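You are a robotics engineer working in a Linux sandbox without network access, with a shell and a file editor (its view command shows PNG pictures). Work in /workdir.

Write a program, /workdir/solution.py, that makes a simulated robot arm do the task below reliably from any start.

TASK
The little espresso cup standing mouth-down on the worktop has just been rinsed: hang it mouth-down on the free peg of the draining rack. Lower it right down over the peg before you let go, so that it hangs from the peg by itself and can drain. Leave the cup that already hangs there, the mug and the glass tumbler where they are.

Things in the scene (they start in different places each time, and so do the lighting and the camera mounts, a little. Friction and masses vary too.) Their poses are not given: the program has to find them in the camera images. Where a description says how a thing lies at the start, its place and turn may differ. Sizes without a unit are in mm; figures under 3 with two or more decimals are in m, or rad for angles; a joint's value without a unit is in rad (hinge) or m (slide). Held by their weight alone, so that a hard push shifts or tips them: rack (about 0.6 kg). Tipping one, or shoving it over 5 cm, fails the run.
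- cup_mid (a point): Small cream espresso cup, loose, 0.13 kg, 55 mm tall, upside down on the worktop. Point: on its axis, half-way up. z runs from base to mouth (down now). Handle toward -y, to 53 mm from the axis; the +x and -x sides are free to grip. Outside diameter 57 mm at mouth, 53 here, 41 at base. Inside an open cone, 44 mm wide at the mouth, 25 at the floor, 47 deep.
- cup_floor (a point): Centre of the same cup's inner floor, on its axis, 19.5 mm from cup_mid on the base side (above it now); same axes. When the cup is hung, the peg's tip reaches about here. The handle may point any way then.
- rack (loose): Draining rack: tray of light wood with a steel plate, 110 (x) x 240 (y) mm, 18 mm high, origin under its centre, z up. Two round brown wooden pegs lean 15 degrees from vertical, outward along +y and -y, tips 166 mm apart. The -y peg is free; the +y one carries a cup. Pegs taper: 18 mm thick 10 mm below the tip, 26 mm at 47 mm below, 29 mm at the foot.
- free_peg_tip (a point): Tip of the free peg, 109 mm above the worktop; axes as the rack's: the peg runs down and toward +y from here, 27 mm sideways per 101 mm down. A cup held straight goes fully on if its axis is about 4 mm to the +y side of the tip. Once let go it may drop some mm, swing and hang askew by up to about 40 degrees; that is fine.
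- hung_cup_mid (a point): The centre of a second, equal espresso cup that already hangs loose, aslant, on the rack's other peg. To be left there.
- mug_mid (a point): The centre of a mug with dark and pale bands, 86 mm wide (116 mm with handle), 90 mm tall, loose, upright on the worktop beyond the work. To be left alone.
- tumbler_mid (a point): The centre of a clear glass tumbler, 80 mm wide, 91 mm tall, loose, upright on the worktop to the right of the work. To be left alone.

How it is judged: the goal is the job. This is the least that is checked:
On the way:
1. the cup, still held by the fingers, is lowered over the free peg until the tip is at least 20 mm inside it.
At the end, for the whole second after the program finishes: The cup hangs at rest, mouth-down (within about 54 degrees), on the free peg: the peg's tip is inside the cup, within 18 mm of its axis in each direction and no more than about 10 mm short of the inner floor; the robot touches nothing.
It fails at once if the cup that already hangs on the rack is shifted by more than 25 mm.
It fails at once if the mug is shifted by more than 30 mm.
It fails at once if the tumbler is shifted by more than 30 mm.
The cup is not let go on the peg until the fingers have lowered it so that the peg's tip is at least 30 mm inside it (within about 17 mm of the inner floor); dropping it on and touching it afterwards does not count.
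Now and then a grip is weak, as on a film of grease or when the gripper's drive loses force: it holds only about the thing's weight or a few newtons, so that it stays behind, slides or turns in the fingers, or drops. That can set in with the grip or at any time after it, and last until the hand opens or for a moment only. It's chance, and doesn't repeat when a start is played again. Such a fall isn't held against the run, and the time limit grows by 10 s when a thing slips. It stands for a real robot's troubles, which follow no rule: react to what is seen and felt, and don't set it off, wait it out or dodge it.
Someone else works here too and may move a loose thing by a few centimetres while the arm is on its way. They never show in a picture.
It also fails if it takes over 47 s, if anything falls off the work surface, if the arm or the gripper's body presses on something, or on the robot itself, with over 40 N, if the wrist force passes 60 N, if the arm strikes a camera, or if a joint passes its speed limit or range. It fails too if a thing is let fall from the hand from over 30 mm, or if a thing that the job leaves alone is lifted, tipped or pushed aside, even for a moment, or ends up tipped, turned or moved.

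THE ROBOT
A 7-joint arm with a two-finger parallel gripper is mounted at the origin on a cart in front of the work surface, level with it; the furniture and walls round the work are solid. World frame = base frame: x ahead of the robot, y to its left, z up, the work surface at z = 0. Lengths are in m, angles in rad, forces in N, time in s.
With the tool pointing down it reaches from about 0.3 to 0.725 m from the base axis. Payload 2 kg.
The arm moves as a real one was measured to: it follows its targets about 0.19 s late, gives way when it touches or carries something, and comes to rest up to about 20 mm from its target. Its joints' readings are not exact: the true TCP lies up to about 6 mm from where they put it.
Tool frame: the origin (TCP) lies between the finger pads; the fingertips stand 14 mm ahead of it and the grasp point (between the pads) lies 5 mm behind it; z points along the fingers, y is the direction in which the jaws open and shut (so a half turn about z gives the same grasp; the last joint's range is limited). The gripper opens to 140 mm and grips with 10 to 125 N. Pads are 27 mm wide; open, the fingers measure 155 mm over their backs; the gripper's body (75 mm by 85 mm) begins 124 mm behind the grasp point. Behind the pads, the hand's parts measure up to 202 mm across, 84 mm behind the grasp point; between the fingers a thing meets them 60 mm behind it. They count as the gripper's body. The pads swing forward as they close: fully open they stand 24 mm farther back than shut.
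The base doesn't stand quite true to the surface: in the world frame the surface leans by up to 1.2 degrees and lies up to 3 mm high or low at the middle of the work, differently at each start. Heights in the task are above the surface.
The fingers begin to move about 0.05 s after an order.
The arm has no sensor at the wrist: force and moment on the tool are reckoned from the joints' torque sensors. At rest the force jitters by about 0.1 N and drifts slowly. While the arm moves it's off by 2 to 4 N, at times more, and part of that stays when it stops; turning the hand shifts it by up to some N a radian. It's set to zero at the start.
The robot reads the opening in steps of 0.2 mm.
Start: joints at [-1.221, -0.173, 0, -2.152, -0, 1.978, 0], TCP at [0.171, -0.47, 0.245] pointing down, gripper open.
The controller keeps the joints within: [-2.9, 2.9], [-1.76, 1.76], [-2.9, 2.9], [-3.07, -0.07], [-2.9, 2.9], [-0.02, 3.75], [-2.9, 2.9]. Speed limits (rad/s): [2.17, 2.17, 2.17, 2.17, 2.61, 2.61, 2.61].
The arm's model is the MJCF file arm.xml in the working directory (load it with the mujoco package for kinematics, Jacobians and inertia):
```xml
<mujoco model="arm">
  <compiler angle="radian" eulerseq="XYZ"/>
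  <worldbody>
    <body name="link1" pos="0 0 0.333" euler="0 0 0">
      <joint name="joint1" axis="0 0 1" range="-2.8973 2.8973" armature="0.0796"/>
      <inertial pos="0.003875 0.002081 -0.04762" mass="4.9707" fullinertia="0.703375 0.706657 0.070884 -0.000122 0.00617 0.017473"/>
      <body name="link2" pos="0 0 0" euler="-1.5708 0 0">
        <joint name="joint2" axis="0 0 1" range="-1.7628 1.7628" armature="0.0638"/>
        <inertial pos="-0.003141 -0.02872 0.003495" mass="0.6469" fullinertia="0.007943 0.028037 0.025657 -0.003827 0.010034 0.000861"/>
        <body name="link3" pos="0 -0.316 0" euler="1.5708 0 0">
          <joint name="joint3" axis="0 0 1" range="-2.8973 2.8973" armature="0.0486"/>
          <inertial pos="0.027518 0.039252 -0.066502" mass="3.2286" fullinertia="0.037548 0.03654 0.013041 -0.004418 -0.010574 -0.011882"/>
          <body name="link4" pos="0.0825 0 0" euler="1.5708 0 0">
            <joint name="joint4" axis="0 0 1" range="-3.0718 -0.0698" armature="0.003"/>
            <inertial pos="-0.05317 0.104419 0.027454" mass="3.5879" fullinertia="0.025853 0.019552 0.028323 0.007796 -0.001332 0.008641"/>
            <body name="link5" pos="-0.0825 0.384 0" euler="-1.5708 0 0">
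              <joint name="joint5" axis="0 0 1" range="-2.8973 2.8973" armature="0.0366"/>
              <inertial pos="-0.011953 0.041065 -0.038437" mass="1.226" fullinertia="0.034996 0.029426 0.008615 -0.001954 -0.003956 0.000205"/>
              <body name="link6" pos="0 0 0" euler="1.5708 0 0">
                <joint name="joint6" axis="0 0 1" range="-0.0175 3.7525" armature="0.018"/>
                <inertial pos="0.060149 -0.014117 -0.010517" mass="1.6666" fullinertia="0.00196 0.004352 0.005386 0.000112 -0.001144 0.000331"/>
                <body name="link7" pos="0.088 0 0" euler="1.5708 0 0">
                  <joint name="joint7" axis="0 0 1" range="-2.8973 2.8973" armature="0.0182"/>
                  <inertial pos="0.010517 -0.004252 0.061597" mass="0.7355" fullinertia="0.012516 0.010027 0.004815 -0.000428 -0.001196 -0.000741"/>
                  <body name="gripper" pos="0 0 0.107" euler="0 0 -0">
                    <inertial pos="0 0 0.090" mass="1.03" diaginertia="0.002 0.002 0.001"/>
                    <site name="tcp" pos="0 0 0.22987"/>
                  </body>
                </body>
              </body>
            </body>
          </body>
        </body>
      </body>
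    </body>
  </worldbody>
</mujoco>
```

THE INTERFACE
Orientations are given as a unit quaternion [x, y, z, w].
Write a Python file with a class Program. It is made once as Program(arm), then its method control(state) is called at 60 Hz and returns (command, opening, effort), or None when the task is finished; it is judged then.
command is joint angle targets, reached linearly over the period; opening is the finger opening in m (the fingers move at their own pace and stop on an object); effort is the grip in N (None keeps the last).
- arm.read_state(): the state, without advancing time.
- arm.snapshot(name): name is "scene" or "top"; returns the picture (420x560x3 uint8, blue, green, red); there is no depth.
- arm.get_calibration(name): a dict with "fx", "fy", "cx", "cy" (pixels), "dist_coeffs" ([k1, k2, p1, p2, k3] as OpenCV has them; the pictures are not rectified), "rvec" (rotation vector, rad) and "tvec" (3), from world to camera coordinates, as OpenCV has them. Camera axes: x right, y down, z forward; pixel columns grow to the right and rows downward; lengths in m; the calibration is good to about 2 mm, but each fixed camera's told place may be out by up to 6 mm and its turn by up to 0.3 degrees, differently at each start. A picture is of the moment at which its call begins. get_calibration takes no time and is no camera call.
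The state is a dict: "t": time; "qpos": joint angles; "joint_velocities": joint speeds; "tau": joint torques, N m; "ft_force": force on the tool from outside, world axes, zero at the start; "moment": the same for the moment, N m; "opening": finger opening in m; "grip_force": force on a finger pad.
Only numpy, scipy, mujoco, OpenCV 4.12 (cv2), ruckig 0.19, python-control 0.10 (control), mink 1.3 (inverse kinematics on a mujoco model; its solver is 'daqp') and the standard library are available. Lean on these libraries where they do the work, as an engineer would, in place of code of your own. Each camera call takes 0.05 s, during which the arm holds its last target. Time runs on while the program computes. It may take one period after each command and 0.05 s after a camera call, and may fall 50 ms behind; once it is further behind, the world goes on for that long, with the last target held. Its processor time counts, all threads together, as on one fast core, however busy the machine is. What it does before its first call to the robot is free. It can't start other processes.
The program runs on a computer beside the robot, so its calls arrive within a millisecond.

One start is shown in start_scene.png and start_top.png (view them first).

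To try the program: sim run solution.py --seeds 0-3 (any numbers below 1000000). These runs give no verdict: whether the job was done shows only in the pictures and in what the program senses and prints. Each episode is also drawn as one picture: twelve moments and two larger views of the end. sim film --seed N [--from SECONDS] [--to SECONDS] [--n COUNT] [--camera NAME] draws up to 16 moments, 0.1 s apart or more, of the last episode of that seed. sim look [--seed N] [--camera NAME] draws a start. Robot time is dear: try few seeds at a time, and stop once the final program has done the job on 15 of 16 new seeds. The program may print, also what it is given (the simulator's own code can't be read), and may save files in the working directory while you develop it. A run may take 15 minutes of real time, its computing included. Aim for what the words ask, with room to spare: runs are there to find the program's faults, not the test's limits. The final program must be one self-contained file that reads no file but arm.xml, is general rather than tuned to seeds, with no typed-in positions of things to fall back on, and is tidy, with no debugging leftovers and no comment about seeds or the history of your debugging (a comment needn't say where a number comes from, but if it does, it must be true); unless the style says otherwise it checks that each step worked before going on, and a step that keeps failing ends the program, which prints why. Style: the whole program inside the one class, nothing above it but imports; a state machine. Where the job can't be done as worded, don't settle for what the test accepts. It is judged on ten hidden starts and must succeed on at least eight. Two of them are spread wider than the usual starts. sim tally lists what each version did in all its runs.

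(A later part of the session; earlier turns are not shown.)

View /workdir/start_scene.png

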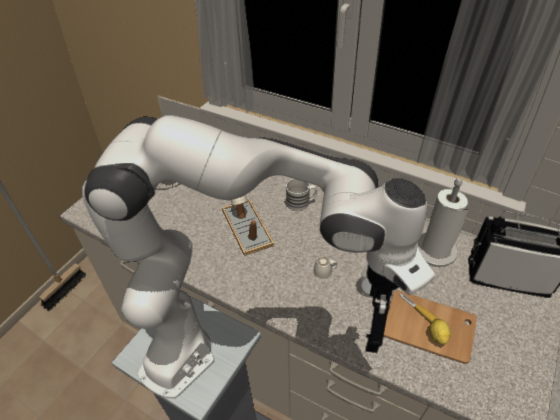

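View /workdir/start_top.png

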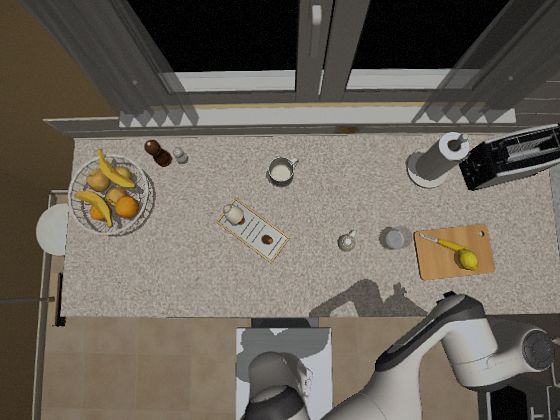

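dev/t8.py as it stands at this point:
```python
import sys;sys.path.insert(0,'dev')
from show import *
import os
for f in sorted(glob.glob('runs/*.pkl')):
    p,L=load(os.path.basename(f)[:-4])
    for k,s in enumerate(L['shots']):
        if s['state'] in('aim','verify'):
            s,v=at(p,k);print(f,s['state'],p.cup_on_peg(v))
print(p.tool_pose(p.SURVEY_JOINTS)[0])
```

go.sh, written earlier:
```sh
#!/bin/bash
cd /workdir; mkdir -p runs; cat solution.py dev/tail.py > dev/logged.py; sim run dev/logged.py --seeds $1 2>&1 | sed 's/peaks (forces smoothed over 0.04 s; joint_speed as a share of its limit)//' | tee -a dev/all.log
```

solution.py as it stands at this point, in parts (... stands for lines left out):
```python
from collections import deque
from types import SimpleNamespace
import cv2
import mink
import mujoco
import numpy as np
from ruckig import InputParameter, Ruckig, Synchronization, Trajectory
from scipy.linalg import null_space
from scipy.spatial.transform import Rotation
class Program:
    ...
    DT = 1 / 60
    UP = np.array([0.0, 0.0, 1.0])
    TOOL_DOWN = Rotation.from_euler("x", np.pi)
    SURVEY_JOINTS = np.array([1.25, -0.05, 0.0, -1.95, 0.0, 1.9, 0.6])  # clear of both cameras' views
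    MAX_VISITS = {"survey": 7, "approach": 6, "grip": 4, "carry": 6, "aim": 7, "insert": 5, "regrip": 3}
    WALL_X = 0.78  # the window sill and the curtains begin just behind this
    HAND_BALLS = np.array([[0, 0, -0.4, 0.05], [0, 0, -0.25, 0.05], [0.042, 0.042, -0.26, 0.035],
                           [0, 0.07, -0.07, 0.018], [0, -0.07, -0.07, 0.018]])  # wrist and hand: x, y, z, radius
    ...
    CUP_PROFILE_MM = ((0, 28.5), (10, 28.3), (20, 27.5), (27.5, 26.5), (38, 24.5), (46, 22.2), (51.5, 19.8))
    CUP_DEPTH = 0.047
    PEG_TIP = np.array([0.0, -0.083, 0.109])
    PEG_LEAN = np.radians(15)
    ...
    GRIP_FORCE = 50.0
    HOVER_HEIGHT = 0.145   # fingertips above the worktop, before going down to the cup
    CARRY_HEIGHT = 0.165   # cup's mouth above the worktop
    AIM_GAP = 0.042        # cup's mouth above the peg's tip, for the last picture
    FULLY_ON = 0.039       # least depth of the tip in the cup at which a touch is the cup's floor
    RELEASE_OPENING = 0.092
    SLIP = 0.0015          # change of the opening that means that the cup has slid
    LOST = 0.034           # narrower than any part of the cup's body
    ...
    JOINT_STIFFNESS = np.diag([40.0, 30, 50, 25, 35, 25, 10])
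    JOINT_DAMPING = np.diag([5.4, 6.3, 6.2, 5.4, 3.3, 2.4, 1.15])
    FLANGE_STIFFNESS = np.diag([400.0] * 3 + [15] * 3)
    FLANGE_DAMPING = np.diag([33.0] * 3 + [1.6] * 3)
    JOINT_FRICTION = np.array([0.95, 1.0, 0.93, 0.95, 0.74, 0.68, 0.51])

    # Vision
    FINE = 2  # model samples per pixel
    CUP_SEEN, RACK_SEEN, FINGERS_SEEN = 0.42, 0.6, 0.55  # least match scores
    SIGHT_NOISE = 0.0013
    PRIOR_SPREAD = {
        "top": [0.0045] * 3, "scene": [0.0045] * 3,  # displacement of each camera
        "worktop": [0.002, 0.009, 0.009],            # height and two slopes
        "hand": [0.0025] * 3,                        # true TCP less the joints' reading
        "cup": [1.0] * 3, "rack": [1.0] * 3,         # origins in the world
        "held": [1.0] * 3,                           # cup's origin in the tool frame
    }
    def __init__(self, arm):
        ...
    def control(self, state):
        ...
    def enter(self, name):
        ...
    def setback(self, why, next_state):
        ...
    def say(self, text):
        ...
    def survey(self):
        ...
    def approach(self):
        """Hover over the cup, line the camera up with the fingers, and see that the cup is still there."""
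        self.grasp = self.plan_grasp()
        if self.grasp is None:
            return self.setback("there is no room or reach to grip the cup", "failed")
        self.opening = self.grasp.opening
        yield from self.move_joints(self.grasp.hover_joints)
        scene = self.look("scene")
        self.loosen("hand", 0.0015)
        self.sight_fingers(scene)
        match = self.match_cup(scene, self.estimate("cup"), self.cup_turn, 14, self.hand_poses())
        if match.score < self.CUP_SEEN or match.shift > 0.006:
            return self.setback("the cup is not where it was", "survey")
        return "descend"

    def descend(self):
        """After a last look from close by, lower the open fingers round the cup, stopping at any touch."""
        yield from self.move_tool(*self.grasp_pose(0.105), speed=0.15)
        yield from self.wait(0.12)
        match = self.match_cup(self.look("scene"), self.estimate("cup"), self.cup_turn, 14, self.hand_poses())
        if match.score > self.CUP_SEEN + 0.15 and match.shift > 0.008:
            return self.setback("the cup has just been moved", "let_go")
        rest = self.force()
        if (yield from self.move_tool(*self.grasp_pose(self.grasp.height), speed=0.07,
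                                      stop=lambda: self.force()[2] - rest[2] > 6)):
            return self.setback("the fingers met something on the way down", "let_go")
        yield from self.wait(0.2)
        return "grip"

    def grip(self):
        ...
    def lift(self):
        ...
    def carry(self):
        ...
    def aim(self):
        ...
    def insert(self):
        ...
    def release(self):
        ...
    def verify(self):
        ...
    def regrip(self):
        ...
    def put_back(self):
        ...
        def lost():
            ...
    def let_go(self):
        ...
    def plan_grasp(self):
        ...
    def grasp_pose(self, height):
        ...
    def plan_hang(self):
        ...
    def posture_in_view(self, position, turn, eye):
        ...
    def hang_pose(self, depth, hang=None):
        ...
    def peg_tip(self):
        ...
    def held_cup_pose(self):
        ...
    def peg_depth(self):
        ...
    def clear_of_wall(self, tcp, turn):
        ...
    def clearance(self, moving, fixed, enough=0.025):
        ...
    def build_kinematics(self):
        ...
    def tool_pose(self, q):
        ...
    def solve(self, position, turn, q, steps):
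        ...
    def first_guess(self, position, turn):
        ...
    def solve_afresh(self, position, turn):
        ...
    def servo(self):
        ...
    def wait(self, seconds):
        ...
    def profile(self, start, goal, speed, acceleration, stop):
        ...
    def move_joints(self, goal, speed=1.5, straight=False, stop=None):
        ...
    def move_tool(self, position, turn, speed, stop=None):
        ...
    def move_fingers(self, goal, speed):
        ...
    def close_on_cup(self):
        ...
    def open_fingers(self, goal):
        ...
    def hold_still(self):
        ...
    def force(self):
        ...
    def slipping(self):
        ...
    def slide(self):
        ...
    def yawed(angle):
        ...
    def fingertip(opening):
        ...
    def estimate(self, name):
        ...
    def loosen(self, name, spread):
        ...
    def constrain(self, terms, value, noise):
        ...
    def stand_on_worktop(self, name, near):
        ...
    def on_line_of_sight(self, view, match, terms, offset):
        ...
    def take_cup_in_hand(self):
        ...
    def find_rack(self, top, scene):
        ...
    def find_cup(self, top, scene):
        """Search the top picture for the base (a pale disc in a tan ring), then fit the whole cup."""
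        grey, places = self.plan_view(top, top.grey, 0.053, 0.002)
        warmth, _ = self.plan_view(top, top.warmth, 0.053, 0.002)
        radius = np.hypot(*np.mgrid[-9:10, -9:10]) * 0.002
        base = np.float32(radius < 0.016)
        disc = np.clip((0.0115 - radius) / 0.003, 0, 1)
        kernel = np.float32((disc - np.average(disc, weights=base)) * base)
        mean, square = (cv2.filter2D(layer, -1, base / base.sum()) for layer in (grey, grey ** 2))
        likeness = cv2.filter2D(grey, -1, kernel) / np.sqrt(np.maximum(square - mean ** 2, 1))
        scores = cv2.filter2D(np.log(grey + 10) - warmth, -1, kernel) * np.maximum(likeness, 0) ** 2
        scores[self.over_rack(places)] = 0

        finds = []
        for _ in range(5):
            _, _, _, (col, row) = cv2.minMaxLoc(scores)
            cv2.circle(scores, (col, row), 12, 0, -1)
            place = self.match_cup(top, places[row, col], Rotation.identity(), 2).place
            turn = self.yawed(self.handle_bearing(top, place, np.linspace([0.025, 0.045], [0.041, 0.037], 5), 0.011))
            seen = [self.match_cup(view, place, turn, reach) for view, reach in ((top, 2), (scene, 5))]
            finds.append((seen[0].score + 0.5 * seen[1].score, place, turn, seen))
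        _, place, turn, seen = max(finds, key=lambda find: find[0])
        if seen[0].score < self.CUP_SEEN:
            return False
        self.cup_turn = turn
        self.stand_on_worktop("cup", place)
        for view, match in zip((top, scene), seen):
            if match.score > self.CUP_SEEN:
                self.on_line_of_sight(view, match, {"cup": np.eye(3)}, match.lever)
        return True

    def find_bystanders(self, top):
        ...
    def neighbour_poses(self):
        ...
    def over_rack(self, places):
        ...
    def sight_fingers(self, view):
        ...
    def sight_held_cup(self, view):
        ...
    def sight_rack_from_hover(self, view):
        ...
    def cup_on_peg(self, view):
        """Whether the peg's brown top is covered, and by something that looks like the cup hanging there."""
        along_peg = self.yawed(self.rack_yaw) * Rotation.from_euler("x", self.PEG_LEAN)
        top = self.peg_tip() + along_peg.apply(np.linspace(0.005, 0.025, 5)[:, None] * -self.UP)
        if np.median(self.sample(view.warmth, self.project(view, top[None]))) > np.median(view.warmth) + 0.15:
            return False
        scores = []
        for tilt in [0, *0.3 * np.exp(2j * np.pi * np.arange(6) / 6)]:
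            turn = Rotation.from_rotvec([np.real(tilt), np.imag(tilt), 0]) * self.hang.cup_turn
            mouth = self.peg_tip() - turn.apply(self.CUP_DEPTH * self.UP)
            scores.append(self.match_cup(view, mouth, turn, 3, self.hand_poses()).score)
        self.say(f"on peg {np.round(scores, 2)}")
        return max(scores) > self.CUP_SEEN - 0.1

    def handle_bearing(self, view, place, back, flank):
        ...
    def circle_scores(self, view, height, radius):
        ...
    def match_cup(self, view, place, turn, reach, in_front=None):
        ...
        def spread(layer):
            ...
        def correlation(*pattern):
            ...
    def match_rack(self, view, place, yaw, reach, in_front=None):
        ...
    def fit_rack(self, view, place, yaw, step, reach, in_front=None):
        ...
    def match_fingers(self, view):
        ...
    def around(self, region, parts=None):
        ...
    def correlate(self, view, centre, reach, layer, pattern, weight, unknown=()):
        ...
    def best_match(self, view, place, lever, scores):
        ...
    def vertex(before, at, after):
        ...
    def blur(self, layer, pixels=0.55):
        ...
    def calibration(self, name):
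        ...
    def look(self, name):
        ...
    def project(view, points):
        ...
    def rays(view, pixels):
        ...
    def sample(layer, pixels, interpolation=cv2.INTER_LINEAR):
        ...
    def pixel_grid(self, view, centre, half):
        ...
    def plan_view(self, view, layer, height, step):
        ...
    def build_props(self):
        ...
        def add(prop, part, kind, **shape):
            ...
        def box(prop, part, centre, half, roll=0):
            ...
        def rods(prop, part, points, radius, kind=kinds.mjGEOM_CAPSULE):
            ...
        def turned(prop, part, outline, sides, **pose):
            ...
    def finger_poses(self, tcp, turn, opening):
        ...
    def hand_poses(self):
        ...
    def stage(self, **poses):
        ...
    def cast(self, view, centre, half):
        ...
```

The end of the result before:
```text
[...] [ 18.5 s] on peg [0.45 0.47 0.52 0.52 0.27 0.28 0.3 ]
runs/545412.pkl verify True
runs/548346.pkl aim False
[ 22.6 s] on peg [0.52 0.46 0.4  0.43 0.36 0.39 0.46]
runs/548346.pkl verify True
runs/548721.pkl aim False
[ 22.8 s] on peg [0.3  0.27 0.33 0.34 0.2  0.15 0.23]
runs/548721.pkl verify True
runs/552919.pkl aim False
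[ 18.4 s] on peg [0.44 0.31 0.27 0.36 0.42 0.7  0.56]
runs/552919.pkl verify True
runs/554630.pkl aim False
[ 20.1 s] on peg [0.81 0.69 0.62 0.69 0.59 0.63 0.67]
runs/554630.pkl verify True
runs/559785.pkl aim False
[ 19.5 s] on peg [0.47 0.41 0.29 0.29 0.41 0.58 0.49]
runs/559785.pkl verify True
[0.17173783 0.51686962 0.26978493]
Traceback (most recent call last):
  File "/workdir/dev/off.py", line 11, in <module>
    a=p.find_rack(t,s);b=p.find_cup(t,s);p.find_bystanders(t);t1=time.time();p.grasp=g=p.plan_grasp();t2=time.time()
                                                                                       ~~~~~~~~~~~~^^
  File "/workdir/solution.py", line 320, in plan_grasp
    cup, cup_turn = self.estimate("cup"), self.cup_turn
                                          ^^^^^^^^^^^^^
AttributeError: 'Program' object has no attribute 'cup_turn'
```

```bash
cd /workdir; cat > dev/t9.py <<'E'
import sys;sys.path.insert(0,'.')
from solution import *
import glob,pickle,time
class A:
    def __init__(s,d):s.d=d
    def read_state(s):return s.d['state']
    def get_calibration(s,n):return s.d['cal'][n]
    def snapshot(s,n):return s.d['img'][n][0]
D=[pickle.load(open(f,'rb')) for f in sorted(glob.glob('data/L*'))+sorted(glob.glob('data/g*'))]
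D+=[dict(D[12],img=dict(top=[cv2.imread(f'looks/top_{i}.png')],scene=D[12]['img']['scene'])) for i in range(31,40)]
for n,d in enumerate(D):
    p=Program(A(d));t,s=p.look('top'),p.look('scene');p.find_rack(t,s);log=[];mc=p.match_cup
    def w(*a):
        m=mc(*a);log.append(m.score);return m
    p.match_cup=w;r=p.find_cup(t,s);log=np.reshape(log,(-1,3));log=log[np.argsort(-log[:,1])]
    print(n,r,log[0,1:].round(2),log[1:,1].max().round(2),(log[1:,2].max().round(2) if n<12 else ''))
E
OMP_NUM_THREADS=1 python dev/t9.py | column -c 200
```

```text
bash: column: command not found
Exception ignored on flushing sys.stdout:
BrokenPipeError: [Errno 32] Broken pipe
```

```bash
cd /workdir; OMP_NUM_THREADS=1 python dev/t9.py | paste - - -
```

```text
0 True [0.63 0.81] 0.25 0.33	1 True [0.53 0.57] 0.18 0.31	2 True [0.74 0.77] 0.24 0.23
3 True [0.69 0.82] 0.24 0.12	4 True [0.57 0.66] 0.24 0.43	5 True [0.73 0.79] 0.15 0.43
6 True [0.69 0.84] 0.19 0.73	7 True [0.78 0.86] 0.23 0.26	8 True [0.72 0.85] 0.21 0.42
9 True [0.69 0.83] 0.28 0.28	10 True [0.5  0.62] 0.15 0.35	11 True [0.63 0.75] 0.26 0.34
12 True [0.74 0.26] 0.18 	13 True [0.77 0.85] 0.2 	14 True [0.78 0.22] 0.21 
15 True [0.72 0.8 ] 0.18 	16 True [0.5  0.52] 0.11 	17 False [0.42 0.57] 0.16 
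18 True [0.57 0.11] 0.25 	19 True [0.44 0.6 ] 0.16 	20 True [0.63 0.73] 0.18 
21 True [0.53 0.66] 0.23 	22 True [0.76 0.84] 0.24 	23 True [0.65 0.76] 0.16 
24 True [0.75 0.88] 0.29 	25 True [0.72 0.31] 0.18 	26 True [0.75 0.13] 0.16 
27 True [0.64 0.37] 0.27 	28 True [0.57 0.66] 0.28 	29 True [0.53 0.51] 0.22 
30 True [0.77 0.11] 0.24 	31 True [0.7  0.84] 0.21 	32 True [0.69 0.82] 0.27 
33 True [0.63 0.73] 0.26 	34 True [0.49 0.63] 0.16 	35 True [0.71 0.32] 0.21 
36 True [0.53 0.56] 0.14 	37 True [0.72 0.78] 0.22 	38 True [0.68 0.82] 0.24 
39 True [0.73 0.22] 0.22 	40 True [0.68 0.25] 0.16 	41 True [0.77 0.24] 0.19 
42 True [0.74 0.21] 0.15 	43 True [0.58 0.16] 0.2 	44 True [0.61 0.08] 0.17 
45 True [0.66 0.29] 0.2 	46 True [0.57 0.18] 0.26 	47 True [0.72 0.18] 0.26 
48 True [ 0.52 -0.05] 0.28
```

```bash
cd /workdir; python - <<'E'
s=open('solution.py').read()
def rep(a,b):
    global s
    assert s.count(a)==1,(a,s.count(a));s=s.replace(a,b)
rep("CUP_SEEN, RACK_SEEN, FINGERS_SEEN = 0.42, 0.6, 0.55  # least match scores","CUP_SEEN, CUP_SURE, RACK_SEEN, FINGERS_SEEN = 0.35, 0.5, 0.6, 0.55  # least match scores")
rep("self.CUP_SEEN + 0.15","self.CUP_SURE")
rep('''        for view, match in zip((top, scene), seen):
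            if match.score > self.CUP_SEEN:
                self.on_line_of_sight(view, match, {"cup": np.eye(3)}, match.lever)
''','''        self.on_line_of_sight(top, seen[0], {"cup": np.eye(3)}, seen[0].lever)
        match = self.match_cup(scene, self.estimate("cup"), turn, 8)
        if match.score > self.CUP_SEEN:
            self.on_line_of_sight(scene, match, {"cup": np.eye(3)}, match.lever)
''')
rep("for tilt in [0, *0.3 * np.exp(2j * np.pi * np.arange(6) / 6)]:","for tilt in np.r_[0, np.outer([0.2, 0.4], np.exp(2j * np.pi * np.arange(8) / 8)).ravel()]:")
rep("np.round(scores, 2)","max(scores):.2f")
rep("self.CUP_SEEN - 0.1","self.CUP_SEEN")
open('solution.py','w').write(s)
E
python dev/t8.py | grep -B1 -E "verify|True" | grep -v "^--" | paste - -; mv runs runs0; dev/go.sh 7,9,13,15,16-23 | grep -v drawn
```

```text
[ 19.2 s] on peg 0.75	runs/533868.pkl verify True
[ 24.0 s] on peg 0.70	runs/534524.pkl verify True
[ 18.0 s] on peg 0.63	runs/541100.pkl verify True
[ 18.0 s] on peg 0.74	runs/542796.pkl verify True
[ 18.5 s] on peg 0.60	runs/545412.pkl verify True
[ 22.6 s] on peg 0.52	runs/548346.pkl verify True
[ 22.8 s] on peg 0.47	runs/548721.pkl verify True
[ 18.4 s] on peg 0.76	runs/552919.pkl verify True
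[ 20.1 s] on peg 0.81	runs/554630.pkl verify True
[ 19.5 s] on peg 0.66	runs/559785.pkl verify True
seed 7: ran (19.45 s, 0.58 s of it while the program computed)
  : {'wrist_N': 7.85, 'joint_speed': 0.69}
  printed:
    [ 15.5 s] depth 44.9 slide 0.0 across [-1.7 -2.6 -0.2] aside [-3.2 -6.1 -0.2]
    [ 18.0 s] on peg 0.71
    [ 18.0 s] done: the cup hangs on the peg
    survey@0.0 approach@2.4 descend@4.7 grip@7.5 lift@8.3 carry@9.6 aim@11.3 insert@11.4 release@15.5 verify@17.5 done@18.0
    t:rack 0.96/0.1 | s:rack 0.89/2.6 | t:cup 0.63/0.2 | s:cup 0.75/4.4 | s:hand 0.79/5.3 | approach 0.62/1.5 | descend 0.60/1.2 | aim 0.67/2.1 | s:held 0.67/2.1 | s:rack 0.89/0.3
    key 532597
seed 9: ran (23.73 s, 0.57 s of it while the program computed)
  : {'wrist_N': 4.25, 'joint_speed': 0.69}; upsets: ['cup was moved 22 mm at 3.9 s']
  printed:
    [  4.5 s] the cup is not where it was -> survey
    [ 19.8 s] depth 48.8 slide 0.0 across [ 0.5  0.2 -0.1] aside [0. 0. 0.]
    [ 22.3 s] on peg 0.78
    [ 22.3 s] done: the cup hangs on the peg
    survey@0.0 approach@2.4 survey@4.5 approach@6.3 descend@8.3 grip@11.0 lift@11.8 carry@13.1 aim@15.1 insert@15.2 release@19.8 verify@21.8 done@22.3
    t:rack 0.94/0.5 | s:rack 0.94/9.1 | t:cup 0.53/0.2 | s:cup 0.68/1.1 | s:hand 0.73/5.7 | approach 0.75/16.7 | t:rack 0.94/0.4 | s:rack 0.94/1.0 | t:cup 0.59/0.2 | s:cup 0.67/0.4 | s:hand 0.74/1.4 | approach 0.80/0.2 | descend 0.76/0.1 | aim 0.71/4.8 | s:held 0.71/4.8 | s:rack 0.94/0.2
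    key 548346
seed 13: ran (22.3 s, 0.57 s of it while the program computed)
  : {'wrist_N': 3.87, 'joint_speed': 0.69}; upsets: ['cup was moved 32 mm at 3.7 s']
  printed:
    [  4.4 s] the cup is not where it was -> survey
    [ 18.4 s] depth 45.0 slide 0.0 across [-0.8 -0.2 -0.2] aside [0. 0. 0.]
    [ 20.9 s] on peg 0.58
    [ 20.9 s] done: the cup hangs on the peg
    survey@0.0 approach@2.4 survey@4.4 approach@6.0 descend@8.0 grip@10.7 lift@11.5 carry@12.8 aim@14.3 insert@14.4 release@18.4 verify@20.4 done@20.9
    t:rack 0.93/0.2 | s:rack 0.93/2.3 | t:cup 0.76/0.1 | s:cup 0.85/1.2 | s:hand 0.83/4.7 | approach 0.80/26.1 | t:rack 0.93/0.1 | s:rack 0.93/0.4 | t:cup 0.76/0.1 | s:cup 0.86/0.5 | s:hand 0.84/0.4 | approach 0.69/0.2 | descend 0.65/0.3 | aim 0.70/1.8 | s:held 0.70/1.8 | s:rack 0.94/0.0
    key 531020
seed 15: ran (19.43 s, 0.3 s of it while the program computed)
  : {'wrist_N': 5.24, 'joint_speed': 0.69}
  printed:
    [ 15.6 s] depth 43.5 slide 0.0 across [-1.1 -0.1  0. ] aside [-0.3  0.3 -0.1]
    [ 18.0 s] on peg 0.58
    [ 18.0 s] done: the cup hangs on the peg
    survey@0.0 approach@2.4 descend@4.4 grip@7.1 lift@7.9 carry@9.2 aim@11.4 insert@11.5 release@15.6 verify@17.5 done@18.0
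    t:rack 0.94/0.4 | s:rack 0.94/6.3 | t:cup 0.52/0.1 | s:cup 0.52/3.3 | s:hand 0.80/4.6 | approach 0.61/0.8 | descend 0.65/0.8 | aim 0.61/1.9 | s:held 0.61/1.9 | s:rack 0.96/0.5
    key 540748
seed 16: ran (22.9 s, 0.48 s of it while the program computed)
  : {'wrist_N': 4.85, 'joint_speed': 0.69}; upsets: ['cup was moved 20 mm at 3.7 s']
  printed:
    [  4.5 s] the cup is not where it was -> survey
    [ 18.9 s] depth 50.1 slide 0.0 across [-0.6 -0.5 -0.2] aside [0. 0. 0.]
    [ 21.5 s] on peg 0.57
    [ 21.5 s] done: the cup hangs on the peg
    survey@0.0 approach@2.4 survey@4.5 approach@6.2 descend@8.2 grip@11.0 lift@11.8 carry@13.1 aim@14.3 insert@14.4 release@18.9 verify@21.0 done@21.5
    t:rack 0.94/0.3 | s:rack 0.92/8.6 | t:cup 0.57/0.3 | s:cup 0.66/2.5 | s:hand 0.84/3.8 | approach 0.76/18.3 | t:rack 0.94/0.0 | s:rack 0.93/0.4 | t:cup 0.57/0.1 | s:cup 0.63/1.2 | s:hand 0.84/0.6 | approach 0.68/0.5 | descend 0.74/0.6 | aim 0.56/1.6 | s:held 0.56/1.6 | s:rack 0.94/0.3
    key 533641
seed 17: ran (19.79 s, 0.28 s of it while the program computed)
  : {'wrist_N': 6.72, 'joint_speed': 0.69}
  printed:
    [ 15.9 s] depth 46.6 slide 0.0 across [-1.1  0.5 -0. ] aside [0. 0. 0.]
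    [ 18.4 s] on peg 0.76
    [ 18.4 s] done: the cup hangs on the peg
    survey@0.0 approach@2.4 descend@4.5 grip@7.3 lift@8.1 carry@9.4 aim@11.5 insert@11.6 release@15.9 verify@17.9 done@18.4
    t:rack 0.91/0.2 | s:rack 0.91/5.4 | t:cup 0.63/0.2 | s:cup 0.80/0.8 | s:hand 0.89/11.0 | approach 0.77/1.2 | descend 0.70/1.2 | aim 0.70/3.8 | s:held 0.70/3.8 | s:rack 0.91/0.1
    key 524725
seed 18: ran (24.97 s, 0.48 s of it while the program computed)
  : {'wrist_N': 5.83, 'joint_speed': 0.69}; upsets: ['cup was moved 35 mm at 4.1 s']
  printed:
    [  4.7 s] the cup is not where it was -> survey
    [ 21.0 s] depth 49.8 slide 0.0 across [-0.3 -1.   0.2] aside [0. 0. 0.]
    [ 23.5 s] on peg 0.58
    [ 23.5 s] done: the cup hangs on the peg
    survey@0.0 approach@2.4 survey@4.7 approach@6.7 descend@8.9 grip@11.6 lift@12.4 carry@13.7 aim@16.3 insert@16.4 release@21.0 verify@23.0 done@23.5
    t:rack 0.95/0.2 | s:rack 0.94/6.6 | t:cup 0.77/0.3 | s:cup 0.86/4.3 | s:hand 0.81/5.5 | approach 0.71/25.3 | t:rack 0.96/0.2 | s:rack 0.95/0.3 | t:cup 0.75/0.1 | s:cup 0.87/1.2 | s:hand 0.80/0.1 | approach 0.78/0.7 | descend 0.71/0.9 | aim 0.61/0.6 | s:held 0.61/0.6 | s:rack 0.96/0.1
    key 541531
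seed 19: ran (19.29 s, 0.29 s of it while the program computed)
  : {'wrist_N': 4.67, 'joint_speed': 0.74}
  printed:
    [ 15.4 s] depth 44.1 slide 0.0 across [-1.3 -0.2 -0.1] aside [-0.  0. -0.]
    [ 17.9 s] on peg 0.79
    [ 17.9 s] done: the cup hangs on the peg
    survey@0.0 approach@2.4 descend@4.5 grip@7.2 lift@8.0 carry@9.3 aim@11.2 insert@11.3 release@15.4 verify@17.4 done@17.9
    t:rack 0.93/0.5 | s:rack 0.97/9.9 | t:cup 0.70/0.1 | s:cup 0.83/3.0 | s:hand 0.85/9.2 | approach 0.82/0.9 | descend 0.75/1.2 | aim 0.75/7.0 | s:held 0.75/7.0 | s:rack 0.97/0.1
    key 548564
seed 20: ran (23.37 s, 0.52 s of it while the program computed)
  : {'wrist_N': 6.35, 'joint_speed': 0.69}; upsets: ['cup was moved 26 mm at 3.8 s']
  printed:
    [  4.5 s] the cup is not where it was -> survey
    [ 19.3 s] depth 50.5 slide 0.0 across [-1.3 -0.1 -0. ] aside [-0. -0. -0.]
    [ 21.9 s] on peg 0.82
    [ 21.9 s] done: the cup hangs on the peg
    survey@0.0 approach@2.4 survey@4.5 approach@6.3 descend@8.4 grip@11.1 lift@11.9 carry@13.2 aim@14.6 insert@14.7 release@19.3 verify@21.4 done@21.9
    t:rack 0.90/0.2 | s:rack 0.91/3.2 | t:cup 0.67/0.1 | s:cup 0.82/4.5 | s:hand 0.86/2.5 | approach 0.81/25.7 | t:rack 0.89/0.1 | s:rack 0.91/0.9 | t:cup 0.67/0.1 | s:cup 0.80/1.2 | s:hand 0.87/1.2 | approach 0.82/0.3 | descend 0.77/0.3 | aim 0.77/1.8 | s:held 0.77/1.8 | s:rack 0.92/0.1
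    key 539589
seed 21: ran (20.06 s, 0.29 s of it while the program computed)
  : {'wrist_N': 4.46, 'joint_speed': 0.69}
  printed:
    [ 16.2 s] depth 47.9 slide 0.0 across [-0.1 -0.4  0.1] aside [ 0.1 -0.   0. ]
    [ 18.6 s] on peg 0.80
    [ 18.6 s] done: the cup hangs on the peg
    survey@0.0 approach@2.4 descend@4.5 grip@7.3 lift@8.1 carry@9.4 aim@11.7 insert@11.8 release@16.2 verify@18.1 done@18.6
    t:rack 0.93/0.2 | s:rack 0.95/2.6 | t:cup 0.64/0.1 | s:cup 0.75/2.6 | s:hand 0.86/10.0 | approach 0.73/0.5 | descend 0.74/0.5 | aim 0.75/6.6 | s:held 0.75/6.6 | s:rack 0.95/0.2
    key 567196
seed 22: ran (19.77 s, 0.26 s of it while the program computed)
  : {'wrist_N': 4.57, 'joint_speed': 0.69}
  printed:
    [ 15.8 s] depth 48.8 slide 0.0 across [-1.  -0.1  0.1] aside [-0.4  1.3  0.1]
    [ 18.4 s] on peg 0.67
    [ 18.4 s] done: the cup hangs on the peg
    survey@0.0 approach@2.4 descend@4.4 grip@7.2 lift@8.0 carry@9.3 aim@11.3 insert@11.4 release@15.8 verify@17.9 done@18.4
    t:rack 0.95/0.3 | s:rack 0.93/8.6 | t:cup 0.50/0.2 | s:cup 0.64/1.6 | s:hand 0.84/7.1 | approach 0.66/2.0 | descend 0.77/0.5 | aim 0.69/2.2 | s:held 0.69/2.2 | s:rack 0.91/0.2
    key 559974
seed 23: ran (43.54 s, 0.89 s of it while the program computed)
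  : {'wrist_N': 7.92, 'joint_speed': 0.71}; upsets: ['cup was moved 27 mm at 4.0 s']
  printed:
    [  4.7 s] the cup is not where it was -> survey
    [ 12.4 s] the cup slipped while being lifted -> put_back
    [ 22.7 s] the cup slipped while being lifted -> put_back
    [ 39.6 s] depth 47.1 slide 0.0 across [-0.6  0.4 -0.2] aside [0. 0. 0.]
    [ 42.1 s] on peg 0.75
    [ 42.1 s] done: the cup hangs on the peg
    survey@0.0 approach@2.4 survey@4.7 approach@6.7 descend@8.8 grip@11.5 lift@12.3 put_back@12.4 let_go@13.1 survey@14.7 approach@16.6 descend@18.7 grip@21.5 lift@22.3 put_back@22.7 let_go@23.3 survey@24.4 approach@26.3 descend@28.5 grip@31.3 lift@32.1 carry@33.4 aim@35.3 insert@35.4 release@39.6 verify@41.6 done@42.1
    t:rack 0.96/0.2 | s:rack 0.92/6.0 | t:cup 0.71/0.1 | s:cup 0.78/6.0 | s:hand 0.86/1.6 | approach 0.78/21.5 | t:rack 0.96/0.2 | s:rack 0.92/1.5 | t:cup 0.73/0.3 | s:cup 0.81/1.2 | s:hand 0.85/0.6 | approach 0.80/0.3 | descend 0.80/0.4 | t:rack 0.96/0.3 | s:rack 0.93/0.8 | t:cup 0.72/0.2 | s:cup 0.80/0.6 | s:hand 0.86/0.1 | approach 0.80/0.2 | descend 0.79/0.3 | t:rack 0.96/0.2 | s:rack 0.93/0.7 | t:cup 0.74/0.2 | s:cup 0.80/0.3 | s:hand 0.86/0.1 | approach 0.79/0.1 | descend 0.77/0.2 | aim 0.75/1.4 | s:held 0.75/1.4 | s:rack 0.93/0.1
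    key 535574
12 run
```

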